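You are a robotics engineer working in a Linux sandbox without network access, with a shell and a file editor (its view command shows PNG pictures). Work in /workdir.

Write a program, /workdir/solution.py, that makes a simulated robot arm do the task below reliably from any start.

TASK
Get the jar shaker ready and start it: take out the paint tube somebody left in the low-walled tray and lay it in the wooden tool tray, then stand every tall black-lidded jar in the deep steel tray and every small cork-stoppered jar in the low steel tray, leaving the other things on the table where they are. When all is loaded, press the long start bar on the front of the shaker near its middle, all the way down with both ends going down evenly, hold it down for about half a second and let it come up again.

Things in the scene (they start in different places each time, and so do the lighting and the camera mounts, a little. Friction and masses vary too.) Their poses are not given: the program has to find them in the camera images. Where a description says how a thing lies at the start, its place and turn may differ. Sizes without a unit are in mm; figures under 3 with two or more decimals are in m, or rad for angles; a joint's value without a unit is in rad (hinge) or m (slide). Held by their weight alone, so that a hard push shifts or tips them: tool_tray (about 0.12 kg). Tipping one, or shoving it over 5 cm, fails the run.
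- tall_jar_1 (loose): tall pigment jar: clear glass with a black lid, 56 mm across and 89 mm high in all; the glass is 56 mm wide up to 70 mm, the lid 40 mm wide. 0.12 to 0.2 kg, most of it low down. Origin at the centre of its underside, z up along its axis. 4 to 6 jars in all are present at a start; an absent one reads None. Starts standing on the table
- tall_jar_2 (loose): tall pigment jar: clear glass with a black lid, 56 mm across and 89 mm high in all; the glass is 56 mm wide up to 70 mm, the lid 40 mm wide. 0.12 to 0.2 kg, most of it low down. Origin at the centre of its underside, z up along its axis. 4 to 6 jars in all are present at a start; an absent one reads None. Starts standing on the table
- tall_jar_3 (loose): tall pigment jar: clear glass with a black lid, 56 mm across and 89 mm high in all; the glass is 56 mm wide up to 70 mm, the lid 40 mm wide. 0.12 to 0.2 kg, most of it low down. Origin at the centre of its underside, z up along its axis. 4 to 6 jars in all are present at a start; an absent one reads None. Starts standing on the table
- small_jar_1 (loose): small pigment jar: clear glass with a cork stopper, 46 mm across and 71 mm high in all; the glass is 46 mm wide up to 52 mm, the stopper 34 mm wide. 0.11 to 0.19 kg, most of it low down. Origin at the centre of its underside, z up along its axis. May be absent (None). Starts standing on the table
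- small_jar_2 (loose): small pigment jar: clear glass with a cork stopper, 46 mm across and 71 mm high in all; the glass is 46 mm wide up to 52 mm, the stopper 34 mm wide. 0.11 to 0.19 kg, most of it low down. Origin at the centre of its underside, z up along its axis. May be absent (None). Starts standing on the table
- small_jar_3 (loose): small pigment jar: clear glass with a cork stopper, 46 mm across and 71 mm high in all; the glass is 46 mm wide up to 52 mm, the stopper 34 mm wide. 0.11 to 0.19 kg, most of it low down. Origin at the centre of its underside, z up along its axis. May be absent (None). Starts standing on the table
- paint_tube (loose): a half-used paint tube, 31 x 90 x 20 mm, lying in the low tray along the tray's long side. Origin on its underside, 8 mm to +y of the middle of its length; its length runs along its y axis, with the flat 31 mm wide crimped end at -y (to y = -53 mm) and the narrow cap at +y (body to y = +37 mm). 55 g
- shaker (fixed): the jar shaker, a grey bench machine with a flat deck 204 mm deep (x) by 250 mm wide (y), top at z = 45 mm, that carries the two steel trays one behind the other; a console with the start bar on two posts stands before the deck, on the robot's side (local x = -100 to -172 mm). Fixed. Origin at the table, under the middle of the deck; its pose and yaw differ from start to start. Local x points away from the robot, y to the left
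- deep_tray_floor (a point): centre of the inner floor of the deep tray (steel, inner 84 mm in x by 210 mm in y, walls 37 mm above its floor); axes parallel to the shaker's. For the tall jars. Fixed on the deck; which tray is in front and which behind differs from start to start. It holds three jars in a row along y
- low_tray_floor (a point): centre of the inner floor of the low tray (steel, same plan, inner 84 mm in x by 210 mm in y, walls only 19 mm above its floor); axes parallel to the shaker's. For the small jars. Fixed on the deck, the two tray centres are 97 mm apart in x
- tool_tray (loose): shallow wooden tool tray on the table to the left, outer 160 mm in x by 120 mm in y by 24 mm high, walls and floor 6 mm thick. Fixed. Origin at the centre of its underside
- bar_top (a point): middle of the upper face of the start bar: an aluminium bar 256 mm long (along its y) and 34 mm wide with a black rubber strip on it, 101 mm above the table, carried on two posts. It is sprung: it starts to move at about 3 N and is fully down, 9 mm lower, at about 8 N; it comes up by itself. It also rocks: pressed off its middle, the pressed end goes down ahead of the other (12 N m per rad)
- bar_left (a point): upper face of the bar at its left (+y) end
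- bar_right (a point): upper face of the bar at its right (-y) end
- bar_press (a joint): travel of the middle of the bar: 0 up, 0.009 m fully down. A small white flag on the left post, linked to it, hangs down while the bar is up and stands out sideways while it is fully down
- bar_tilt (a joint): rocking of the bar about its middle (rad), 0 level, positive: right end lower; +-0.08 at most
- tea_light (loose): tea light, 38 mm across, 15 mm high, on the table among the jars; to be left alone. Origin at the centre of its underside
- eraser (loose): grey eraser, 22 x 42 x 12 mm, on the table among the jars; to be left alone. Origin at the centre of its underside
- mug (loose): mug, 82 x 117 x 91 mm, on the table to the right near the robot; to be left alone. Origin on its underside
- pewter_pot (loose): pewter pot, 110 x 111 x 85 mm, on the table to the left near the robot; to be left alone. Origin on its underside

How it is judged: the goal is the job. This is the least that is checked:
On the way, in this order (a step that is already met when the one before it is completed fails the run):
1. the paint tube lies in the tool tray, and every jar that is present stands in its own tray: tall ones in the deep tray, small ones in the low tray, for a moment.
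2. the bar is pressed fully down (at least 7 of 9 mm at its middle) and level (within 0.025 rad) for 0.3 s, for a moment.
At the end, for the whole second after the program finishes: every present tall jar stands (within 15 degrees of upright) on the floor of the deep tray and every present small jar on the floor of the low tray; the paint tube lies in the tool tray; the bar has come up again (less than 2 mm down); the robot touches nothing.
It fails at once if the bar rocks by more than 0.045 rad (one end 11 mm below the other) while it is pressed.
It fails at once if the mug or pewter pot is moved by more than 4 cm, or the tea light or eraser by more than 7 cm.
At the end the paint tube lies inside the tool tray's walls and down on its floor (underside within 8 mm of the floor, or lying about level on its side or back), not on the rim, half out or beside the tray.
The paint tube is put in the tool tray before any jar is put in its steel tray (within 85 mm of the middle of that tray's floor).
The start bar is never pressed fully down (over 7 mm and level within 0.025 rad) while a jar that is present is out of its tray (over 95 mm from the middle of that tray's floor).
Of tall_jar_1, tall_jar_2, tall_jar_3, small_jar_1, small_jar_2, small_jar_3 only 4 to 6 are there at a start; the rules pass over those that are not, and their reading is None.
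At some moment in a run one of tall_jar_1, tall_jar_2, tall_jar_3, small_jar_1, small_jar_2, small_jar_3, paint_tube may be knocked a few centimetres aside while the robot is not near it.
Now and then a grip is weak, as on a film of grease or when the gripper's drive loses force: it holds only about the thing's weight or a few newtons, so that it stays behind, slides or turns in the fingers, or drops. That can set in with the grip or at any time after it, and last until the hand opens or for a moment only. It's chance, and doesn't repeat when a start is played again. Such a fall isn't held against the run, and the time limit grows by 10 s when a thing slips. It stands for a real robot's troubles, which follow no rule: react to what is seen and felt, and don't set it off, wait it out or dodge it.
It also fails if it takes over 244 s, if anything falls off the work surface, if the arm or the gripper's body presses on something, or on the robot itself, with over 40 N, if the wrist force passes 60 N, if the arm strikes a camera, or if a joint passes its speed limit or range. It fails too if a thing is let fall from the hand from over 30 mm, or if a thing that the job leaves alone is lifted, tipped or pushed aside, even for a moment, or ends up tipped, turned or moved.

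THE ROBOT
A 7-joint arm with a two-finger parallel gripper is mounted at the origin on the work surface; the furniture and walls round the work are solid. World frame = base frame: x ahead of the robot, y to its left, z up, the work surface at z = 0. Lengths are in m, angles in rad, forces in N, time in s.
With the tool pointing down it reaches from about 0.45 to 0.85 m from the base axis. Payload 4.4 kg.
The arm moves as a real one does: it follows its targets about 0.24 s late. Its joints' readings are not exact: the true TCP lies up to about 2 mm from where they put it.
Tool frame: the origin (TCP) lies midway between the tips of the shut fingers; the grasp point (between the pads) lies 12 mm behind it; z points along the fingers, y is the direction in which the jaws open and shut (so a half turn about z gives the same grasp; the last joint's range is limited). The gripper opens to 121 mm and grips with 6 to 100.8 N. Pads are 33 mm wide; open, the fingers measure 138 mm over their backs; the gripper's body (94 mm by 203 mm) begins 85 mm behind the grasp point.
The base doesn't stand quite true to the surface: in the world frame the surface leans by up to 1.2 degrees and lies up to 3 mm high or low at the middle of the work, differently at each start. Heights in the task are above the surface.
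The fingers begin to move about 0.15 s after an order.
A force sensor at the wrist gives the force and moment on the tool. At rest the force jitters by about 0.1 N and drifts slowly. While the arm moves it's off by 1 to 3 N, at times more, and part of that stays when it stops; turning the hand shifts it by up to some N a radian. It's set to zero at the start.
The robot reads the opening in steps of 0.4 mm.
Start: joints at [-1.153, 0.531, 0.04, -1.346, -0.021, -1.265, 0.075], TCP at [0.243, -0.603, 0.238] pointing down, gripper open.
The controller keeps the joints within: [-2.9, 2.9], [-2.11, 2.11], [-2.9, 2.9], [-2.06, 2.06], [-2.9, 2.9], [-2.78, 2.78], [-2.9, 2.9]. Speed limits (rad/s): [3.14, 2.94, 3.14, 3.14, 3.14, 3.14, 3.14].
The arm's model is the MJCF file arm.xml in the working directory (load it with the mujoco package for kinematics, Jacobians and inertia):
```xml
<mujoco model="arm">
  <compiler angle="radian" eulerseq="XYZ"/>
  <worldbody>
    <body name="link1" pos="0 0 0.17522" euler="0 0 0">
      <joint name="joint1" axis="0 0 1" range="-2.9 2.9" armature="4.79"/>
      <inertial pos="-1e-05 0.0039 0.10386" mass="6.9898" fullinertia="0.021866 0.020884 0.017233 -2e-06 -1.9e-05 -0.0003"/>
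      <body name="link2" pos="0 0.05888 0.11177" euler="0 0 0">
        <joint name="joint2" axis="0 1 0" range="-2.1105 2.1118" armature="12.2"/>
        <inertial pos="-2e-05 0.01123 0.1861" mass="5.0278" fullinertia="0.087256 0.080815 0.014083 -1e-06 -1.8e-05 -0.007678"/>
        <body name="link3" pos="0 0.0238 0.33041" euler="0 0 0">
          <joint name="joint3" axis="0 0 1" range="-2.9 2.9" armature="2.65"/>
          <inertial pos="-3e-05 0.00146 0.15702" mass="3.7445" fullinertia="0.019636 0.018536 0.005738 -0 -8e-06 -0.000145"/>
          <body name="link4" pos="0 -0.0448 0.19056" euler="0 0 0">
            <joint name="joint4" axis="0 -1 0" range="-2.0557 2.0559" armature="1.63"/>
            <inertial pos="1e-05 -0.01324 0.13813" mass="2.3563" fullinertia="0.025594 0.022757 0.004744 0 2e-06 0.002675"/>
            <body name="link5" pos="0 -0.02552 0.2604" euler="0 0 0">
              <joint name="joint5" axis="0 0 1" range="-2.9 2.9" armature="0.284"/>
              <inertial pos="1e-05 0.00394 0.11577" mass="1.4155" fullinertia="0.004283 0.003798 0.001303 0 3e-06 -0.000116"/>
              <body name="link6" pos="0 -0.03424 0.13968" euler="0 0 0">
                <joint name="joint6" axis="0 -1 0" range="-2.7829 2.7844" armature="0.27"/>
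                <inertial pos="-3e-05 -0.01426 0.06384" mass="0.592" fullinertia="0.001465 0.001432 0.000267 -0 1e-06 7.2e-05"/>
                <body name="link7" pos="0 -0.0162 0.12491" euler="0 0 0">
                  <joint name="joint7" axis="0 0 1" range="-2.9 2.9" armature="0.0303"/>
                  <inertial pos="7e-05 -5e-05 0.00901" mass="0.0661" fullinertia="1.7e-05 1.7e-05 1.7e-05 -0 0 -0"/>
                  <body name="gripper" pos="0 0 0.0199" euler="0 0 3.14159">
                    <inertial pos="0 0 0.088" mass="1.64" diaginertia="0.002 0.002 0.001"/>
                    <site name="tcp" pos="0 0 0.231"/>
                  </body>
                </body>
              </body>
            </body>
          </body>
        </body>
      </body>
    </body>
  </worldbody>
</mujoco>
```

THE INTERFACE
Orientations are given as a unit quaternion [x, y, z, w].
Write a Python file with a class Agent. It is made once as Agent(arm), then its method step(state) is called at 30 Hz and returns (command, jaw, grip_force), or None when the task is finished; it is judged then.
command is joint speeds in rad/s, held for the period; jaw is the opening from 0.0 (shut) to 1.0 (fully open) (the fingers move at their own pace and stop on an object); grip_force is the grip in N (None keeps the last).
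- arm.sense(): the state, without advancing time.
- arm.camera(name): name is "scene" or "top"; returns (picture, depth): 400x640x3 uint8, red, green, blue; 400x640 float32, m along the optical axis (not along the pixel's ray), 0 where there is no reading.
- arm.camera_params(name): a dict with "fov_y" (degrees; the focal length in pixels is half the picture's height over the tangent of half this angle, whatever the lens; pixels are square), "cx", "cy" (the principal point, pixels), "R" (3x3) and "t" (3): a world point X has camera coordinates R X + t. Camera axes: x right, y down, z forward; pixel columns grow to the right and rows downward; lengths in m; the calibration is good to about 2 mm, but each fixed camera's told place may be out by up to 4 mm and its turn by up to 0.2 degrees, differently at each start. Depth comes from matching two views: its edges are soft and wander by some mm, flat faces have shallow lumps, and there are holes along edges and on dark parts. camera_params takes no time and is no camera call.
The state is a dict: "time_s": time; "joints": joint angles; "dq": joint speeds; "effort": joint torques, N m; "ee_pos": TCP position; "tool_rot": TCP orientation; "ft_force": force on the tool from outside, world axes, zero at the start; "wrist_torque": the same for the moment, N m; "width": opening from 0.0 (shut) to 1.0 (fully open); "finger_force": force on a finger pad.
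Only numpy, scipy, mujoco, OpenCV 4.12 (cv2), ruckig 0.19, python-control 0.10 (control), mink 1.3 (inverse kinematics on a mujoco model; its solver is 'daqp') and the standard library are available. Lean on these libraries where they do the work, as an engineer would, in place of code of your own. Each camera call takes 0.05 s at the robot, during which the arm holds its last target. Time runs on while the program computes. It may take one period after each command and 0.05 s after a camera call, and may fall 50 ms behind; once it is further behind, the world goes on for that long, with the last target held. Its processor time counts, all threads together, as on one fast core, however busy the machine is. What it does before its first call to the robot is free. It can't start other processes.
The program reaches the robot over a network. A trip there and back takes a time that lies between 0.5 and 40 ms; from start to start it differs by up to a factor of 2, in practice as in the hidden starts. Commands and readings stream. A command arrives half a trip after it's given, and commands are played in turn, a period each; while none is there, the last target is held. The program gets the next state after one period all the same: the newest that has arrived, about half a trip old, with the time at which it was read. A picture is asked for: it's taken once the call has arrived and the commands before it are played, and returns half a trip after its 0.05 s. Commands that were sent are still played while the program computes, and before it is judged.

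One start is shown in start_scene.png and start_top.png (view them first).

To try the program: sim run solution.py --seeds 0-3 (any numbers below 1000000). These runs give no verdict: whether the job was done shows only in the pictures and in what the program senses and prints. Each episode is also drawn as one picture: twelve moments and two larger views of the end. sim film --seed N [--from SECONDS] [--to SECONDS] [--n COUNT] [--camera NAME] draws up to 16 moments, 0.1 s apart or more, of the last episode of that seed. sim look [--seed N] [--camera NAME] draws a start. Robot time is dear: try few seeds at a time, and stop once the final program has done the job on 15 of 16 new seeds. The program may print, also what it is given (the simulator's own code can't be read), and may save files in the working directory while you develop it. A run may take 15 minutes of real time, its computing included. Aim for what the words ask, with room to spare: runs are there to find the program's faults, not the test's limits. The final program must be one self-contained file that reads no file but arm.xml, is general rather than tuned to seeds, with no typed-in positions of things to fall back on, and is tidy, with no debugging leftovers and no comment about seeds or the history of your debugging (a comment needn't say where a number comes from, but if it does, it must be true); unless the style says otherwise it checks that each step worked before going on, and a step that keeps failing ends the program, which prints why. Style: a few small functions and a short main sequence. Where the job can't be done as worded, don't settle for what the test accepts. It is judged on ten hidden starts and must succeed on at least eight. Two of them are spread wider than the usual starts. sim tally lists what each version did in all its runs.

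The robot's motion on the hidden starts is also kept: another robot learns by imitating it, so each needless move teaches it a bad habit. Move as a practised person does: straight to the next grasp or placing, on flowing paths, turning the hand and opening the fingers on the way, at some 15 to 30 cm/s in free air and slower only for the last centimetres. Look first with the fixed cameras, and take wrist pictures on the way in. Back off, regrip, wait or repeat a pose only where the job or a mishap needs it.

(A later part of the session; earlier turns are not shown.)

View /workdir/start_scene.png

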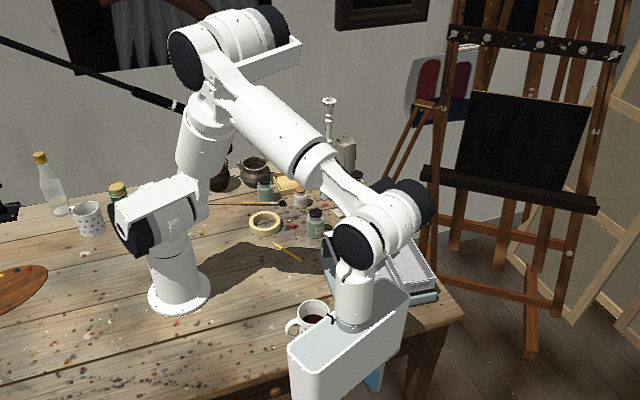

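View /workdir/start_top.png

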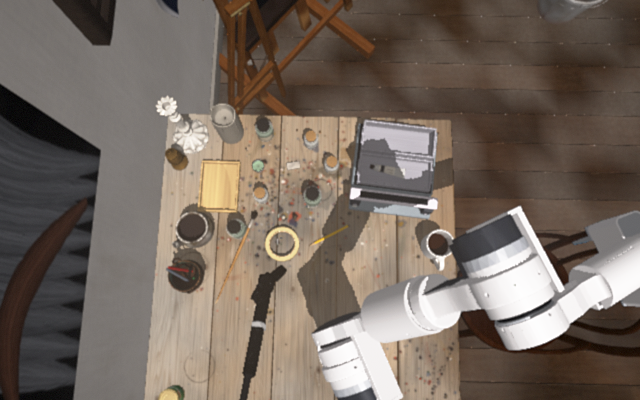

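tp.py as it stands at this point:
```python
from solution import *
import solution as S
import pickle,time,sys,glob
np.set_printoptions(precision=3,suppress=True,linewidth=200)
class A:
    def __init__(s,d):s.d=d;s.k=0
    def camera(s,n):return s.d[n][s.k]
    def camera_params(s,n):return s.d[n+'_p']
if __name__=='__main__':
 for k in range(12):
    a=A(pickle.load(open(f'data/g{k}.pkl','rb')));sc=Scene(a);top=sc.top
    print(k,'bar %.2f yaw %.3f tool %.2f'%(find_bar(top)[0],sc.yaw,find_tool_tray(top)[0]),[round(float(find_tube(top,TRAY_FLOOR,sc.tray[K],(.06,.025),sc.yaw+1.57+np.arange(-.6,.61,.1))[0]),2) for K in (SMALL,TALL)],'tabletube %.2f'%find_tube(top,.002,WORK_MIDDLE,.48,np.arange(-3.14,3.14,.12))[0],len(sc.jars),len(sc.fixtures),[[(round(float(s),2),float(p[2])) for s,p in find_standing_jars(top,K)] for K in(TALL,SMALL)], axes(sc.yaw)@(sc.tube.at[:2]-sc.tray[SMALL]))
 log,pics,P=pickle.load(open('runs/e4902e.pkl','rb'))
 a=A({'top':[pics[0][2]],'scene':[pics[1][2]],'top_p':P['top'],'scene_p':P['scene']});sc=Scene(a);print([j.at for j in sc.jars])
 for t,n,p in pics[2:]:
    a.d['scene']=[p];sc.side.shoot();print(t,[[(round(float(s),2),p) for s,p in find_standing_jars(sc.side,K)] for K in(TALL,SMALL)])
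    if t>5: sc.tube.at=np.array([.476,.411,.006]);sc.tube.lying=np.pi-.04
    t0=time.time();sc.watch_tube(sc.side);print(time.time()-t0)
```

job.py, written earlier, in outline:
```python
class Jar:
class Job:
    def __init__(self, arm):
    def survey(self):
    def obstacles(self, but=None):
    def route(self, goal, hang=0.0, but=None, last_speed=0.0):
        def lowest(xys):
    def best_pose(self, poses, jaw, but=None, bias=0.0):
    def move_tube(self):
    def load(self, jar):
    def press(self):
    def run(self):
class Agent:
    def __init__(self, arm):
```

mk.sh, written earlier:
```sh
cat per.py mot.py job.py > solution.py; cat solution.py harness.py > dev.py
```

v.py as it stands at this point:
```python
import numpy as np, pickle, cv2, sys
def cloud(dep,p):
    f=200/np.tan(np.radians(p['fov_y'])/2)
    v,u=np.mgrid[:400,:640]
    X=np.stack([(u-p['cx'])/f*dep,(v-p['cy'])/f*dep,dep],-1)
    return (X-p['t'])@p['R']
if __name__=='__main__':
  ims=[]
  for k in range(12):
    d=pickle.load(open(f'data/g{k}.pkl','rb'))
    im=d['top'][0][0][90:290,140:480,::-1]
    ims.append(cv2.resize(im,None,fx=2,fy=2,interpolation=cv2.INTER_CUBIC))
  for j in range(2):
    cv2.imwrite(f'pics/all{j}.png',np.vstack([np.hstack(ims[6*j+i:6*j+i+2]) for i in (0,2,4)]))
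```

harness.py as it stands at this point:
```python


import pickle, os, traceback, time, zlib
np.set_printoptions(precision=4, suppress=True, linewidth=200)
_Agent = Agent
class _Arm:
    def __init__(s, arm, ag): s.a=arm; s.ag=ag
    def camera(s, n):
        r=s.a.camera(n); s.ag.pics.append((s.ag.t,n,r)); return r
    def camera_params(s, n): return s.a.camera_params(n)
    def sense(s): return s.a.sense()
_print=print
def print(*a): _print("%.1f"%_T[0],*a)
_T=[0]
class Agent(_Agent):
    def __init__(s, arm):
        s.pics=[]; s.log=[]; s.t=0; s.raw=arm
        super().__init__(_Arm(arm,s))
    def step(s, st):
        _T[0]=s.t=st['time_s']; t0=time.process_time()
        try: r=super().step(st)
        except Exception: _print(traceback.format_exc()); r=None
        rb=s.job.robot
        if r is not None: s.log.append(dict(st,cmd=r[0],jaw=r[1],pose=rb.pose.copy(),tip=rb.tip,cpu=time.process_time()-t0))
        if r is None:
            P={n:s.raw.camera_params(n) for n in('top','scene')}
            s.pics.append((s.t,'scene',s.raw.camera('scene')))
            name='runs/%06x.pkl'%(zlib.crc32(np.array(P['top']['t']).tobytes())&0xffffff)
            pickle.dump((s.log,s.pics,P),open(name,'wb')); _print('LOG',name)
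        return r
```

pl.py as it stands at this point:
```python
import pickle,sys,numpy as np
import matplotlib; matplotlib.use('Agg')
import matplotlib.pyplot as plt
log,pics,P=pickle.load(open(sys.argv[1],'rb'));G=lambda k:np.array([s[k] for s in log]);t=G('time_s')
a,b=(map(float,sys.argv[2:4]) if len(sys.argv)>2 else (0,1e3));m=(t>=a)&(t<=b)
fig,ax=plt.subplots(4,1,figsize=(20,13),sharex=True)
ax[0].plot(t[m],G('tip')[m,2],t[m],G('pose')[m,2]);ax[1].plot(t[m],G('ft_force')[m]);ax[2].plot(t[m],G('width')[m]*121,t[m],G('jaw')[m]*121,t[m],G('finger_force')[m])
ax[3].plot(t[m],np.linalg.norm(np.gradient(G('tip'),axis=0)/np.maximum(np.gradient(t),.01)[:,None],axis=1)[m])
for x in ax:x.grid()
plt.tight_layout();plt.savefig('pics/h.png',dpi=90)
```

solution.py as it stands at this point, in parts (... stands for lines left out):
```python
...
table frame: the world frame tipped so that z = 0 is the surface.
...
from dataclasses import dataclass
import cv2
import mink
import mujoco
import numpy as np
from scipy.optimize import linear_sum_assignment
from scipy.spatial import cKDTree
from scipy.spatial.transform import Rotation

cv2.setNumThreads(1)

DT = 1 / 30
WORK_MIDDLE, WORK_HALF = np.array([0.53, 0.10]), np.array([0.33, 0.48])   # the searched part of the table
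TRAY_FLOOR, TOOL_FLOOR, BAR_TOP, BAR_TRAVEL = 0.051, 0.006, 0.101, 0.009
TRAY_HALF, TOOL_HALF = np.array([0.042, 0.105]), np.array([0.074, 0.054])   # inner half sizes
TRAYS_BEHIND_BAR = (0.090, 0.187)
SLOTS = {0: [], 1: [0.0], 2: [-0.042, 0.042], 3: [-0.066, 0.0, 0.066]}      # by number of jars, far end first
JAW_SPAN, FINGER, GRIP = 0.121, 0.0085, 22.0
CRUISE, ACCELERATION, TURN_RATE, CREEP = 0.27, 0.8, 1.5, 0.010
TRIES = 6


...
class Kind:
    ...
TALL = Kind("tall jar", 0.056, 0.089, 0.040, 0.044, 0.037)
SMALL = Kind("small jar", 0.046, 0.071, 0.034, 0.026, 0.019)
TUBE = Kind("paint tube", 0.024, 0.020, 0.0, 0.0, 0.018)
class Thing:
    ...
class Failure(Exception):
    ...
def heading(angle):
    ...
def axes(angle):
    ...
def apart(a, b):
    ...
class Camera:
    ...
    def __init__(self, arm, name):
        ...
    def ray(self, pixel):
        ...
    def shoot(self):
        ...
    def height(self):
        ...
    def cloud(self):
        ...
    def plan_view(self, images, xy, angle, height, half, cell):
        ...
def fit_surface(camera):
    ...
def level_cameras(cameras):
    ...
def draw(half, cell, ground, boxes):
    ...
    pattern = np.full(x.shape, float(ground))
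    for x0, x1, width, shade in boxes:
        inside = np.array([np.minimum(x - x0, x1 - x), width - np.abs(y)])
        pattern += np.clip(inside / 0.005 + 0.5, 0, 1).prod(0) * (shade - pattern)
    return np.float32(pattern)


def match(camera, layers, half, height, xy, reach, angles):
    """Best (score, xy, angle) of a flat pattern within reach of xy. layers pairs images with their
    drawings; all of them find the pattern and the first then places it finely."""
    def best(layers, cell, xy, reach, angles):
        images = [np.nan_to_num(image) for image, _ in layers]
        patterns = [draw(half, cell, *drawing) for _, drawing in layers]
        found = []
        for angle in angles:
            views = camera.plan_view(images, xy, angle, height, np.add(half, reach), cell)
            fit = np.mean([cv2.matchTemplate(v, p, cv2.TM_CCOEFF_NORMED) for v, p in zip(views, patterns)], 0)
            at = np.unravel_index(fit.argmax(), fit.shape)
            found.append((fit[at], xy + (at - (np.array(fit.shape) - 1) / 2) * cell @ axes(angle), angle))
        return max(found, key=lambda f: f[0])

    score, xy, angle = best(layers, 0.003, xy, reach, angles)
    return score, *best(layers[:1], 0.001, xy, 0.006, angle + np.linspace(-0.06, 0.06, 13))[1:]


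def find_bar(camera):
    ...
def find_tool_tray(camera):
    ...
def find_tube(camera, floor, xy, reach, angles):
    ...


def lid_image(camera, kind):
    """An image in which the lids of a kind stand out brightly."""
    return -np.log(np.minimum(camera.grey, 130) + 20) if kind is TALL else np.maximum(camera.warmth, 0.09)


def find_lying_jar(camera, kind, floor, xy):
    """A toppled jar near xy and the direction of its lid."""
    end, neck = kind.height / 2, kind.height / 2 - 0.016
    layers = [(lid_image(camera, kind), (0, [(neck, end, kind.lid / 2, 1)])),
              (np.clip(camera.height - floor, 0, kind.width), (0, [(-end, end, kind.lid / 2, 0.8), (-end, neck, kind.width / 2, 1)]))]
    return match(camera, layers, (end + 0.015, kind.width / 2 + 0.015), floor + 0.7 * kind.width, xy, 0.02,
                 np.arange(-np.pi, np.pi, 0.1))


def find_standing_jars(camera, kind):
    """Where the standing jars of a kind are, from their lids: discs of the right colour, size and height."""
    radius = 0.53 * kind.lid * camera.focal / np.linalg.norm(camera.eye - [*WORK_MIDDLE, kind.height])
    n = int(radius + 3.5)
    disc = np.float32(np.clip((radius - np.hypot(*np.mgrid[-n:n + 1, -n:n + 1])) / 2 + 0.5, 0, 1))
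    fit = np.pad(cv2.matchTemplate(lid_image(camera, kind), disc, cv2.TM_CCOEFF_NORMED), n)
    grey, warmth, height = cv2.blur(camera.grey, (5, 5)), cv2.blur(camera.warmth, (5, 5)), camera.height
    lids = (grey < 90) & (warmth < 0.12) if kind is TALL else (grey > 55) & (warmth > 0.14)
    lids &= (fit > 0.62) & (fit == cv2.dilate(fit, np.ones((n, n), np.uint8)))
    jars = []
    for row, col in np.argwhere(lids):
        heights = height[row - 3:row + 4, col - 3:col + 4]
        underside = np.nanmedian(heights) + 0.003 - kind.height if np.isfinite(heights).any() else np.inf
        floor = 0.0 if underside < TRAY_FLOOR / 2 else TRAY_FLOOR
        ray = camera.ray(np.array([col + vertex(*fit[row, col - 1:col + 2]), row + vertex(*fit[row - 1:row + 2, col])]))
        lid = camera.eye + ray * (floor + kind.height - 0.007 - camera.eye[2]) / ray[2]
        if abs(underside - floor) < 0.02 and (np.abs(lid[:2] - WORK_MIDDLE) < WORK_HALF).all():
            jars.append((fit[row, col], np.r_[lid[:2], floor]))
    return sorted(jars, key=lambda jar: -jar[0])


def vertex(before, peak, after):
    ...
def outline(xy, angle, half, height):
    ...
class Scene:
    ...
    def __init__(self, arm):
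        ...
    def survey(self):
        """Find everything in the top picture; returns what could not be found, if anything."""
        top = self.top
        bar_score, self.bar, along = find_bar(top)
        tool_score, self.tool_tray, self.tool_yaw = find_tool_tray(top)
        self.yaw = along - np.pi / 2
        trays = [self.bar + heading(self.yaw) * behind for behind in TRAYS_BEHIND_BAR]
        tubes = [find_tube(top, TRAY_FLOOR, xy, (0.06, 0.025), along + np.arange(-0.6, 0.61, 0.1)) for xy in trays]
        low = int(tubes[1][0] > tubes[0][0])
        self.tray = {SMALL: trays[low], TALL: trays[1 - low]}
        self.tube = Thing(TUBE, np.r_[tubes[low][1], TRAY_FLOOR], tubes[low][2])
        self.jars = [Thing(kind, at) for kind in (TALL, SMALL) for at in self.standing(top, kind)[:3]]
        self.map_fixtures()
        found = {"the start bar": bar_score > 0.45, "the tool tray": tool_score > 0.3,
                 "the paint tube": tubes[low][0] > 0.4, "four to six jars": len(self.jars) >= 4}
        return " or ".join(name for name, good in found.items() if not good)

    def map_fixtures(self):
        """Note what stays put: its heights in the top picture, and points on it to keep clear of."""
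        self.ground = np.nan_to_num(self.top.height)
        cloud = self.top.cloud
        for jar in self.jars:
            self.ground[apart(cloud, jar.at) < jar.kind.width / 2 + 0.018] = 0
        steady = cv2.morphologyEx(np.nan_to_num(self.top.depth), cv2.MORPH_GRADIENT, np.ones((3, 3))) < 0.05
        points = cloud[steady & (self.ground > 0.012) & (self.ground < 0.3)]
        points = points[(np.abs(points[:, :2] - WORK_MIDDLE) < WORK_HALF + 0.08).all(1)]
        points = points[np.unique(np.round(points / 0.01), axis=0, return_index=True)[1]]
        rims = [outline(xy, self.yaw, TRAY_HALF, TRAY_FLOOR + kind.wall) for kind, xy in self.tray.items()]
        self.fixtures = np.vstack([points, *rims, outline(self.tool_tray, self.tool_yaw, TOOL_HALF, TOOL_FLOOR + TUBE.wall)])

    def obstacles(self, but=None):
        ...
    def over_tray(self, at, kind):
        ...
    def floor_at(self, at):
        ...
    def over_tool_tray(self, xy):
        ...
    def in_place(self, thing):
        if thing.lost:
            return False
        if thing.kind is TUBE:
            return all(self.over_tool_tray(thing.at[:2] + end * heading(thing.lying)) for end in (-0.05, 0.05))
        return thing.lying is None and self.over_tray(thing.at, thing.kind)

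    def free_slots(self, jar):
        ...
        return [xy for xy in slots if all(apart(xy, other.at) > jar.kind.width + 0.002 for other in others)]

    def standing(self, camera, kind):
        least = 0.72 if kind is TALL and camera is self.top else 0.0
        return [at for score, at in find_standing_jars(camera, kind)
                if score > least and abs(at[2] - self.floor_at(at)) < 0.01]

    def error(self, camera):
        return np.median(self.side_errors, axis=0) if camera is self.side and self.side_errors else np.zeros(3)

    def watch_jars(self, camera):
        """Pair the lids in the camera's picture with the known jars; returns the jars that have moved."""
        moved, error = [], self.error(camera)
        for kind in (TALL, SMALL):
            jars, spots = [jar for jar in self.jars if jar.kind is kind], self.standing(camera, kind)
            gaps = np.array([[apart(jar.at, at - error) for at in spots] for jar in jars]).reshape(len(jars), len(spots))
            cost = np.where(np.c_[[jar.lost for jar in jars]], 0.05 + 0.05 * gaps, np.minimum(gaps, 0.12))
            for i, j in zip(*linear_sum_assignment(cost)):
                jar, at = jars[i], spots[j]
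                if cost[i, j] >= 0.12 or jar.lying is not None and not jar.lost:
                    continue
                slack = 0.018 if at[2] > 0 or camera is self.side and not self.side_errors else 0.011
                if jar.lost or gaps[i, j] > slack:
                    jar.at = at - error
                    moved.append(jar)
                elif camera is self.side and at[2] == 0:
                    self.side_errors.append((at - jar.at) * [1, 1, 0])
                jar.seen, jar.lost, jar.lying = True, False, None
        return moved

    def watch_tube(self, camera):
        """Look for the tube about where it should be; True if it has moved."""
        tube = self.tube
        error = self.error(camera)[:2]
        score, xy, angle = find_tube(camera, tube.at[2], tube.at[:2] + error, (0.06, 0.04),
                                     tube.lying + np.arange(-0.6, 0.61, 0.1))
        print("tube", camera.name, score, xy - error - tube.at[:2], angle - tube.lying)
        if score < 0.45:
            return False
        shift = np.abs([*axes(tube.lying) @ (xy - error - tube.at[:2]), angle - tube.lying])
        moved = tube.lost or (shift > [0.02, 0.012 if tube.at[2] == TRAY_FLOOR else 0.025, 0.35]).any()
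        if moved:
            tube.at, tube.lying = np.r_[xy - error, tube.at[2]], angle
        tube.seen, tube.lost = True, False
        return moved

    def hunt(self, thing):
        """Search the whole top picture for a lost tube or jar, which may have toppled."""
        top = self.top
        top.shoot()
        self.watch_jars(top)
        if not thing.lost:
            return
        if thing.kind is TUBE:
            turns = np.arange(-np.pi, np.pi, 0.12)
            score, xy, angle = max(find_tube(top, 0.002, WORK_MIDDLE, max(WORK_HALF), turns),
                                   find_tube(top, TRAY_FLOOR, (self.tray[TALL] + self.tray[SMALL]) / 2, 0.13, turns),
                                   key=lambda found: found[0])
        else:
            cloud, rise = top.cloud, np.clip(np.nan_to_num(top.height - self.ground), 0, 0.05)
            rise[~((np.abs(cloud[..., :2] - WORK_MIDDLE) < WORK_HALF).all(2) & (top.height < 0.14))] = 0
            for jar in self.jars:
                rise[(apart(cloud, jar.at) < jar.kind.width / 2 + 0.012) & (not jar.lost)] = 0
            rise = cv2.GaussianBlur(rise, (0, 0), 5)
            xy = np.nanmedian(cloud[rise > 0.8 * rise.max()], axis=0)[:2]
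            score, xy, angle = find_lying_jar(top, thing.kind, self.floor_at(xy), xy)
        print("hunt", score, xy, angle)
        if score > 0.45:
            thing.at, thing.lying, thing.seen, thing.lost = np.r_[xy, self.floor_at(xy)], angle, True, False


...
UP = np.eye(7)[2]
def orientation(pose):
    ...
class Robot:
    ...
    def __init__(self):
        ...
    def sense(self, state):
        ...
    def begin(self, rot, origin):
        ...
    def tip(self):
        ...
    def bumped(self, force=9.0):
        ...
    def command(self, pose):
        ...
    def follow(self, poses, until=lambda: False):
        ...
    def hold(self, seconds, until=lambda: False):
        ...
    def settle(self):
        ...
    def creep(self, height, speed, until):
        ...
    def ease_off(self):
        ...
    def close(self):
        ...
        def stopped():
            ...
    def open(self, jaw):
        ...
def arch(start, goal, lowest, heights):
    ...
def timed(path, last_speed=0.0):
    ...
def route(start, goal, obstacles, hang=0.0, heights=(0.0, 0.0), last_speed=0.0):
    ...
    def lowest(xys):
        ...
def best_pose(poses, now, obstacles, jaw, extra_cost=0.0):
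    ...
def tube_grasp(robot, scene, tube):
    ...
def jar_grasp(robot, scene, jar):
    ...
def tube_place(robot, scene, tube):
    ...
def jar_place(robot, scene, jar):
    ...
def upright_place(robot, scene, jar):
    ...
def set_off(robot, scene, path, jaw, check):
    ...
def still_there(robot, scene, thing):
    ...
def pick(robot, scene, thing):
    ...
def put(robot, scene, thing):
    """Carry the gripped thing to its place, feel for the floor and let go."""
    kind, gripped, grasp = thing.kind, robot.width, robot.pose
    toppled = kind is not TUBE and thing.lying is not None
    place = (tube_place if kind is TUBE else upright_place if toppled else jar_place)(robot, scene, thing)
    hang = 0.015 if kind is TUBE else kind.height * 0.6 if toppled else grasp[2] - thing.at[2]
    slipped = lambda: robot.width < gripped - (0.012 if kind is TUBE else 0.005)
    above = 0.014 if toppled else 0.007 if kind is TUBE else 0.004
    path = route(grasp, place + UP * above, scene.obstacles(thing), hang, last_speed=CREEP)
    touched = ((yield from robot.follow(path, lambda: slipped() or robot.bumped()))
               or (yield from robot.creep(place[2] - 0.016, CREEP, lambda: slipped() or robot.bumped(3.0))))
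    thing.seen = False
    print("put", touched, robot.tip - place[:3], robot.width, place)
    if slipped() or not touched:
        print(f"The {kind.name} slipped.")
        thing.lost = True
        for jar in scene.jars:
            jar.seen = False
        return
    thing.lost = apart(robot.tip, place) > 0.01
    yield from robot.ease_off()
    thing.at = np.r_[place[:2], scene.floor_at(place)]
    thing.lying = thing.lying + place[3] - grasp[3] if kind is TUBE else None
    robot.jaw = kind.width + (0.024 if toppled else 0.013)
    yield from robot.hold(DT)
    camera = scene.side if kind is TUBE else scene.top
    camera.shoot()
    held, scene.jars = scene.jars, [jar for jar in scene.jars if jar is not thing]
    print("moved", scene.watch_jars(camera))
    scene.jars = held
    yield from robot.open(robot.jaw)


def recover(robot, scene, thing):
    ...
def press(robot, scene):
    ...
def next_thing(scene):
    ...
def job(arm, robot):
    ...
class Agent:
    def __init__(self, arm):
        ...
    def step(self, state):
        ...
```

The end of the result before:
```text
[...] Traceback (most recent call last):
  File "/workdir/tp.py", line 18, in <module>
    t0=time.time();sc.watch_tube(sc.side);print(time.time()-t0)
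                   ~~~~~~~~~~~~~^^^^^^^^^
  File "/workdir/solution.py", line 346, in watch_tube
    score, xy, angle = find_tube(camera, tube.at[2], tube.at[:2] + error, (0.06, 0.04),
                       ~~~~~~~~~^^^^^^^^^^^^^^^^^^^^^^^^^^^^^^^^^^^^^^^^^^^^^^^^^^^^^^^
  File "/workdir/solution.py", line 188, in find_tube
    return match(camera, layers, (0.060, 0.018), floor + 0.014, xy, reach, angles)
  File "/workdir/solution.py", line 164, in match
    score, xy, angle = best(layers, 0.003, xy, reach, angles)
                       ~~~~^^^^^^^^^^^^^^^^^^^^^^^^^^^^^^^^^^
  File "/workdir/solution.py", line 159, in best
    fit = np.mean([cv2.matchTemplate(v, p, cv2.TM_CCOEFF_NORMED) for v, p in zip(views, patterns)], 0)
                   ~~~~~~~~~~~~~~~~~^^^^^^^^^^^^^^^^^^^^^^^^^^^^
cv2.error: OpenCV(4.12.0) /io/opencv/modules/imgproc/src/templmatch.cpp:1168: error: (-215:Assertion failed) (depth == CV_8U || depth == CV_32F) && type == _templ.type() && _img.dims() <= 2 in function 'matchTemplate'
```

```bash
cd /workdir; python - <<'E'
s=open('solution.py').read()
s=s.replace("""        images = [np.nan_to_num(image) for image, _ in layers]
        patterns""","""        patterns""")
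s=s.replace("""    def best(layers, cell""","""    # The grain keeps blank patches, where correlation is undefined, from scoring.
    images = [np.float32(np.nan_to_num(image) + 0.03 * np.nanstd(image[::8, ::8]) * GRAIN) for image, _ in layers]

    def best(layers, cell""")
s=s.replace("camera.plan_view(images, xy","camera.plan_view(images[:len(layers)], xy")
s=s.replace("TRIES = 6\n","TRIES = 6\nGRAIN = np.random.default_rng(0).standard_normal((400, 640), np.float32)\n").replace("(0.090, 0.187)","(0.089, 0.186)")
open('solution.py','w').write(s)
E
python tp.py | sed 's/array//g'
```

```text
0 bar 0.79 yaw -0.140 tool 0.76 [0.61, 0.36] tabletube 0.56 4 6471 [[(0.9, 0.0), (0.89, 0.0)], [(0.91, 0.0), (0.86, 0.0), (0.67, 0.051)]] [-0.003  0.022]
1 bar 0.82 yaw 0.130 tool 0.80 [0.7, 0.37] tabletube 0.54 6 7011 [[(0.89, 0.0), (0.89, 0.0), (0.88, 0.0)], [(0.88, 0.0), (0.88, 0.0), (0.8, 0.0)]] [ 0.   -0.01]
2 bar 0.78 yaw 0.020 tool 0.71 [0.76, 0.34] tabletube 0.57 4 6909 [[(0.93, 0.0), (0.91, 0.0), (0.64, 0.0)], [(0.89, 0.0), (0.88, 0.0), (0.68, 0.051)]] [-0.002 -0.003]
3 bar 0.78 yaw -0.110 tool 0.73 [0.75, 0.39] tabletube 0.56 4 6471 [[(0.87, 0.0), (0.86, 0.0)], [(0.74, 0.0), (0.74, 0.0)]] [-0.003 -0.004]
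4 bar 0.76 yaw -0.120 tool 0.74 [0.69, 0.37] tabletube 0.55 4 6873 [[(0.9, 0.0), (0.62, 0.0)], [(0.91, 0.0), (0.88, 0.0), (0.87, 0.0), (0.64, 0.051)]] [-0.002 -0.003]
5 bar 0.73 yaw -0.060 tool 0.64 [0.69, 0.32] tabletube 0.57 6 6630 [[(0.89, 0.0), (0.88, 0.0), (0.85, 0.0)], [(0.89, 0.0), (0.8, 0.0), (0.79, 0.0)]] [-0.004 -0.004]
6 bar 0.72 yaw -0.030 tool 0.75 [0.62, 0.41] tabletube 0.55 6 6894 [[(0.92, 0.0), (0.92, 0.0), (0.91, 0.0)], [(0.89, 0.0), (0.87, 0.0), (0.85, 0.0), (0.81, 0.051)]] [ 0.004 -0.03 ]
7 bar 0.70 yaw -0.070 tool 0.79 [0.73, 0.31] tabletube 0.53 5 6700 [[(0.92, 0.0), (0.89, 0.0)], [(0.9, 0.0), (0.88, 0.0), (0.87, 0.0)]] [-0.002 -0.014]
8 bar 0.70 yaw 0.080 tool 0.50 [0.72, 0.35] tabletube 0.54 5 6282 [[(0.91, 0.0), (0.89, 0.0), (0.89, 0.0)], [(0.88, 0.0), (0.84, 0.0), (0.65, 0.051)]] [-0.001 -0.018]
9 bar 0.70 yaw 0.080 tool 0.76 [0.74, 0.33] tabletube 0.55 4 6880 [[(0.9, 0.0), (0.9, 0.0), (0.89, 0.0)], [(0.85, 0.0)]] [-0.003 -0.03 ]
10 bar 0.76 yaw -0.100 tool 0.76 [0.77, 0.37] tabletube 0.57 5 6786 [[(0.96, 0.0), (0.88, 0.0)], [(0.91, 0.0), (0.86, 0.0), (0.86, 0.0), (0.76, 0.051)]] [-0.003  0.006]
11 bar 0.79 yaw -0.130 tool 0.78 [0.67, 0.32] tabletube 0.56 4 6695 [[(0.87, 0.0), (0.84, 0.0)], [(0.88, 0.0), (0.88, 0.0)]] [0.004 0.009]
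[([0.531, 0.15 , 0.   ]), ([0.476, 0.06 , 0.   ]), ([0.614, 0.157, 0.   ]), ([0.565, 0.286, 0.   ])]
3.6583 [[(0.86, ([0.475, 0.067, 0.   ]))], [(0.69, ([0.567, 0.3  , 0.   ]))]]
tube scene 0.43240523 [-0.008 -0.02 ] -0.14000000000000012
0.07205748558044434
11.9833 [[(0.86, ([0.475, 0.069, 0.   ]))], [(0.77, ([0.614, 0.171, 0.   ]))]]
tube scene 0.54824406 [0.003 0.007] 0.13999999999999968
0.07221341133117676
19.3417 [[(0.78, ([0.53 , 0.155, 0.   ]))], [(0.75, ([0.615, 0.17 , 0.   ])), (0.68, ([0.567, 0.3  , 0.   ]))]]
tube scene 0.68345964 [0.003 0.003] -0.029999999999999805
0.07193779945373535
26.7083 [[(0.79, ([0.53 , 0.155, 0.   ]))], [(0.91, ([ 0.521, -0.203,  0.051]))]]
tube scene 0.6977557 [0.003 0.003] -0.040000000000000036
0.07332563400268555
33.675 [[(0.85, ([ 0.63 , -0.128,  0.051]))], [(0.91, ([ 0.521, -0.203,  0.051])), (0.67, ([0.567, 0.3  , 0.   ]))]]
tube scene 0.717131 [0.003 0.003] -0.020000000000000018
0.07168102264404297
39.5667 [[(0.88, ([ 0.63 , -0.128,  0.051]))], [(0.92, ([ 0.521, -0.204,  0.051])), (0.82, ([ 0.532, -0.12 ,  0.051]))]]
tube scene 0.71480244 [0.003 0.003] -0.029999999999999805
0.0730743408203125
44.4917 [[(0.87, ([ 0.624, -0.126,  0.051]))], [(0.86, ([ 0.521, -0.204,  0.051])), (0.81, ([ 0.533, -0.119,  0.051]))]]
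tube scene 0.7097652 [0.003 0.003] -0.020000000000000018
0.07206034660339355
```

```bash
cd /workdir; python - <<'E'
s=open('solution.py').read()
s=s.replace("""    return -np.log(np.minimum(camera.grey, 130) + 20) if kind is TALL else np.maximum(camera.warmth, 0.09)
""","""    if kind is SMALL:
        return np.maximum(camera.warmth, 0.09)
    brown = np.maximum(cv2.blur(camera.warmth, (3, 3)) - 0.11, 0)
    return -np.log(np.minimum(camera.grey + 700 * brown, 130) + 20)
""")
s=s.replace("fit > 0.62","fit > 0.5")
s=s.replace("""for at in self.standing(top, kind)[:3]]""","""
                     for score, at in self.standing(top, kind)[:3] if score > (0.74 if kind is TALL else 0.64)]""").replace("(TALL, SMALL) \n","(TALL, SMALL)\n")
a=s.index("        least = 0.72");b=s.index("    def error(")
s=s[:a]+"""        return [(score, at) for score, at in find_standing_jars(camera, kind) if abs(at[2] - self.floor_at(at)) < 0.01]

"""+s[b:]
a=s.index("    def watch_jars");b=s.index("    def watch_tube")
s=s[:a]+'''    def watch_jars(self, camera, but=None):
        """Pair the lids in the camera's picture with the known jars; returns the jars that have moved."""
        moved, error = [], self.error(camera)
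        for kind in (TALL, SMALL):
            jars = [jar for jar in self.jars if jar.kind is kind and jar is not but and (jar.lost or jar.lying is None)]
            spots = self.standing(camera, kind)
            cost = np.ones((len(jars), len(spots)))
            for i, j in np.ndindex(cost.shape):
                gap, clear = apart(jars[i].at, spots[j][1] - error), spots[j][0] > 0.7
                if gap < 0.018 or clear and (gap < 0.1 or jars[i].lost):
                    cost[i, j] = 0.03 + 0.1 * gap if jars[i].lost else gap
            for i, j in zip(*linear_sum_assignment(np.minimum(cost, 0.15))):
                jar, (score, at) = jars[i], spots[j]
                if cost[i, j] == 1:
                    continue
                exact = at[2] == 0 and score > 0.7 and (camera is self.top or self.side_errors)
                if jar.lost or cost[i, j] > (0.011 if exact else 0.018):
                    jar.at = at - error
                    moved.append(jar)
                elif camera is self.side and at[2] == 0:
                    self.side_errors.append((at - jar.at) * [1, 1, 0])
                jar.seen, jar.lost, jar.lying = True, False, None
        return moved

'''+s[b:]
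s=s.replace("""    held, scene.jars = scene.jars, [jar for jar in scene.jars if jar is not thing]
    print("moved", scene.watch_jars(camera))
    scene.jars = held
""","""    print("moved", scene.watch_jars(camera, but=thing))
""").replace("if score < 0.45:","if score < 0.5:")
a=s.index("        if thing.kind is TUBE:\n            turns");b=s.index("        print(\"hunt\"")
s=s[:a]+'''        cloud, found = top.cloud, []
        rise = np.clip(np.nan_to_num(top.height - cv2.dilate(self.ground, np.ones((5, 5)))), -0.01, 0.04)
        rise[~((np.abs(cloud[..., :2] - WORK_MIDDLE) < WORK_HALF).all(2) & (top.height < 0.14))] = 0
        for jar in self.jars:
            rise[(apart(cloud, jar.at) < jar.kind.width / 2 + 0.015) & (not jar.lost)] = 0
        rise = cv2.GaussianBlur(rise, (0, 0), 3)
        for _ in range(4):
            xy = np.nanmedian(cloud[rise >= rise.max() - 0.0005], axis=0)[:2]
            print("peak", xy, rise.max())
            rise[~(apart(cloud, xy) > 0.05)] = -1
            turns, floor = np.arange(-np.pi, np.pi, 0.1), self.floor_at(xy)
            found.append(find_tube(top, floor, xy, 0.03, turns) if thing.kind is TUBE else
                         find_lying_jar(top, thing.kind, floor, xy, 0.03, turns))
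        score, xy, angle = max(found, key=lambda f: f[0])
'''+s[b:]
s=s.replace("def find_lying_jar(camera, kind, floor, xy):","def find_lying_jar(camera, kind, floor, xy, reach, angles):").replace("xy, 0.02,\n                 np.arange(-np.pi, np.pi, 0.1))","xy, reach, angles)")
s=s.replace("""        self.ground = np.nan_to_num(self.top.height)
        cloud = self.top.cloud
""","""        self.ground = np.nan_to_num(self.top.height)
        cloud = self.top.cloud
        self.ground[(np.abs((cloud[..., :2] - self.tray[SMALL]) @ axes(self.yaw).T) < TRAY_HALF - 0.012).all(2)] = TRAY_FLOOR
""")
s=s.replace("cv2.dilate(self.ground, np.ones((5, 5)))","cv2.dilate(cv2.blur(self.ground, (3, 3)), np.ones((3, 3)))")
open('solution.py','w').write(s)
E
python tp.py | sed 's/array//g' | tail -22
python - <<'E' | sed 's/array//g'
from tp import *
for k in range(6):
    a=A(pickle.load(open(f'data/g{k}.pkl','rb')));sc=Scene(a);a.k=2;print(len(sc.jars),sc.tube.at);sc.tube.lost=True;sc.hunt(sc.tube)
E
cat > harness.py <<'E'


import pickle, os, traceback, time, zlib
np.set_printoptions(precision=3, suppress=True, linewidth=200)
_Agent = Agent
class _Arm:
    def __init__(s, arm, ag): s.a=arm; s.ag=ag
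    def camera(s, n):
        r=s.a.camera(n); pickle.dump(('pic',(s.ag.t,n,r)),s.ag.f); s.ag.f.flush(); return r
    def camera_params(s, n): return s.a.camera_params(n)
_print=print
def print(*a): _print("%.1f"%_T[0],*a)
_T=[0]
def _after(s, job):
    try: yield from job
    except Failure as e: print('STOPPED', e)
    print('FINISHED')
    if AUDIT:
        rb=s.robot; sc=s.scene()
        yield from rb.follow(route(rb.pose, rb.home, sc.obstacles())); yield from rb.settle()
        sc.top.shoot()
        for K in (TALL,SMALL): print('AUDIT',K.name,sum(j.kind is K for j in sc.jars),[(np.round(axes(sc.yaw)@(p[:2]-sc.tray[K])*1e3).tolist(),float(p[2])) for f,p in sc.standing(sc.top,K) if f>.66])
        f,xy,a=find_tube(sc.top,TOOL_FLOOR,sc.tool_tray,.05,np.arange(-3.14,3.14,.1)); print('AUDIT tube',f,axes(sc.tool_yaw)@(xy-sc.tool_tray),round(a-sc.tool_yaw,2),'side err',sc.error(sc.side))
AUDIT=True
_Scene=Scene
_S=[]
def Scene(arm): _S.append(_Scene(arm)); return _S[0]
class Agent(_Agent):
    def __init__(s, arm):
        s.t=0; P={n:arm.camera_params(n) for n in('top','scene')}
        name='runs/%06x.pk'%(zlib.crc32(np.array(P['top']['t']).tobytes())&0xffffff); _print('LOG',name)
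        s.f=open(name,'wb'); pickle.dump(('P',P),s.f)
        super().__init__(_Arm(arm,s)); s.commands=_after(s,s.commands); s.scene=lambda:_S[0]
    def step(s, st):
        _T[0]=s.t=st['time_s']; t0=time.process_time()
        try: r=super().step(st)
        except Exception: _print(traceback.format_exc()); r=None
        rb=s.robot
        if r is not None: pickle.dump(('log',dict(st,cmd=r[0],jaw=r[1],pose=rb.pose.copy(),tip=rb.tip,cpu=time.process_time()-t0)),s.f); s.f.flush()
        return r
E
cat > ld.py <<'E'
import pickle
def load(n):
    f=open(n,'rb');o={'log':[],'pic':[],'P':[]}
    try:
        while 1:k,v=pickle.load(f);o[k].append(v)
    except Exception:pass
    return o['log'],o['pic'],o['P'][0]
E
sed -i "s/log,pics,P=pickle.load(open(sys.argv\[1\],'rb'))/from ld import load;log,pics,P=load(sys.argv[1])/" pl.py
echo 'cat solution.py harness.py > dev.py' > mk.sh; rm per.py mot.py job.py; sh mk.sh
```

```text
[([0.531, 0.15 , 0.   ]), ([0.476, 0.06 , 0.   ]), ([0.614, 0.157, 0.   ]), ([0.565, 0.286, 0.   ])]
3.6583 [[(0.86, ([0.475, 0.067, 0.   ])), (0.6, ([0.519, 0.161, 0.   ]))], [(0.69, ([0.567, 0.3  , 0.   ]))]]
tube scene 0.43240523 [-0.008 -0.02 ] -0.14000000000000012
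0.06998014450073242
11.9833 [[(0.86, ([0.475, 0.069, 0.   ]))], [(0.77, ([0.614, 0.171, 0.   ]))]]
tube scene 0.54824406 [0.003 0.007] 0.13999999999999968
0.07013869285583496
19.3417 [[(0.78, ([0.53 , 0.155, 0.   ])), (0.75, ([ 0.617, -0.218,  0.051]))], [(0.75, ([0.615, 0.17 , 0.   ])), (0.68, ([0.567, 0.3  , 0.   ]))]]
tube scene 0.68345964 [0.003 0.003] -0.029999999999999805
0.06953859329223633
26.7083 [[(0.79, ([0.53 , 0.155, 0.   ])), (0.76, ([ 0.617, -0.218,  0.051]))], [(0.91, ([ 0.521, -0.203,  0.051])), (0.52, ([0.544, 0.51 , 0.051]))]]
tube scene 0.6977557 [0.003 0.003] -0.040000000000000036
0.06927943229675293
33.675 [[(0.85, ([ 0.63 , -0.128,  0.051])), (0.8, ([ 0.617, -0.218,  0.051]))], [(0.91, ([ 0.521, -0.203,  0.051])), (0.67, ([0.567, 0.3  , 0.   ]))]]
tube scene 0.717131 [0.003 0.003] -0.020000000000000018
0.07030105590820312
39.5667 [[(0.88, ([ 0.63 , -0.128,  0.051])), (0.79, ([ 0.617, -0.217,  0.051]))], [(0.92, ([ 0.521, -0.204,  0.051])), (0.82, ([ 0.532, -0.12 ,  0.051]))]]
tube scene 0.71480244 [0.003 0.003] -0.029999999999999805
0.07301950454711914
44.4917 [[(0.87, ([ 0.624, -0.126,  0.051])), (0.81, ([ 0.617, -0.218,  0.051]))], [(0.86, ([ 0.521, -0.204,  0.051])), (0.81, ([ 0.533, -0.119,  0.051]))]]
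tube scene 0.7097652 [0.003 0.003] -0.020000000000000018
0.06870508193969727
4 [ 0.523 -0.138  0.051]
peak [ 0.531 -0.102] 0.011622443
peak [ 0.677 -0.056] 0.008606113
peak [ 0.466 -0.267] 0.005902501
peak [ 0.215 -0.121] 0.0056033824
hunt 0.5076474 [ 0.42  -0.276] 2.5884073464102113
6 [ 0.612 -0.116  0.051]
peak [ 0.607 -0.101] 0.011354729
peak [0.277 0.404] 0.010457773
peak [0.661 0.426] 0.008963642
peak [0.218 0.498] 0.0072506145
hunt 0.7145533 [ 0.611 -0.116] 1.6984073464102112
4 [ 0.6   -0.174  0.051]
peak [0.65  0.493] 0.017256983
peak [ 0.6   -0.172] 0.015541466
peak [ 0.314 -0.243] 0.005808972
peak [0.696 0.518] 0.0052019344
hunt 0.7696215 [ 0.6   -0.174] 1.6384073464102111
4 [ 0.606 -0.171  0.051]
peak [ 0.607 -0.145] 0.014077594
peak [ 0.299 -0.283] 0.013183821
peak [ 0.247 -0.283] 0.009826019
peak [0.21  0.442] 0.008436059
hunt 0.6857859 [ 0.606 -0.172] 1.468407346410211
4 [ 0.523 -0.146  0.051]
peak [0.211 0.497] 0.018073166
peak [ 0.525 -0.127] 0.01682354
peak [0.693 0.371] 0.008376293
peak [ 0.652 -0.289] 0.007560912
hunt 0.67360634 [ 0.524 -0.146] 1.5484073464102115
6 [ 0.616 -0.134  0.051]
peak [ 0.459 -0.001] 0.011272889
peak [0.217 0.336] 0.011009115
peak [ 0.247 -0.233] 0.0084342295
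peak [0.689 0.384] 0.0080124885
hunt 0.50401723 [0.689 0.403] -1.6815926535897918
```

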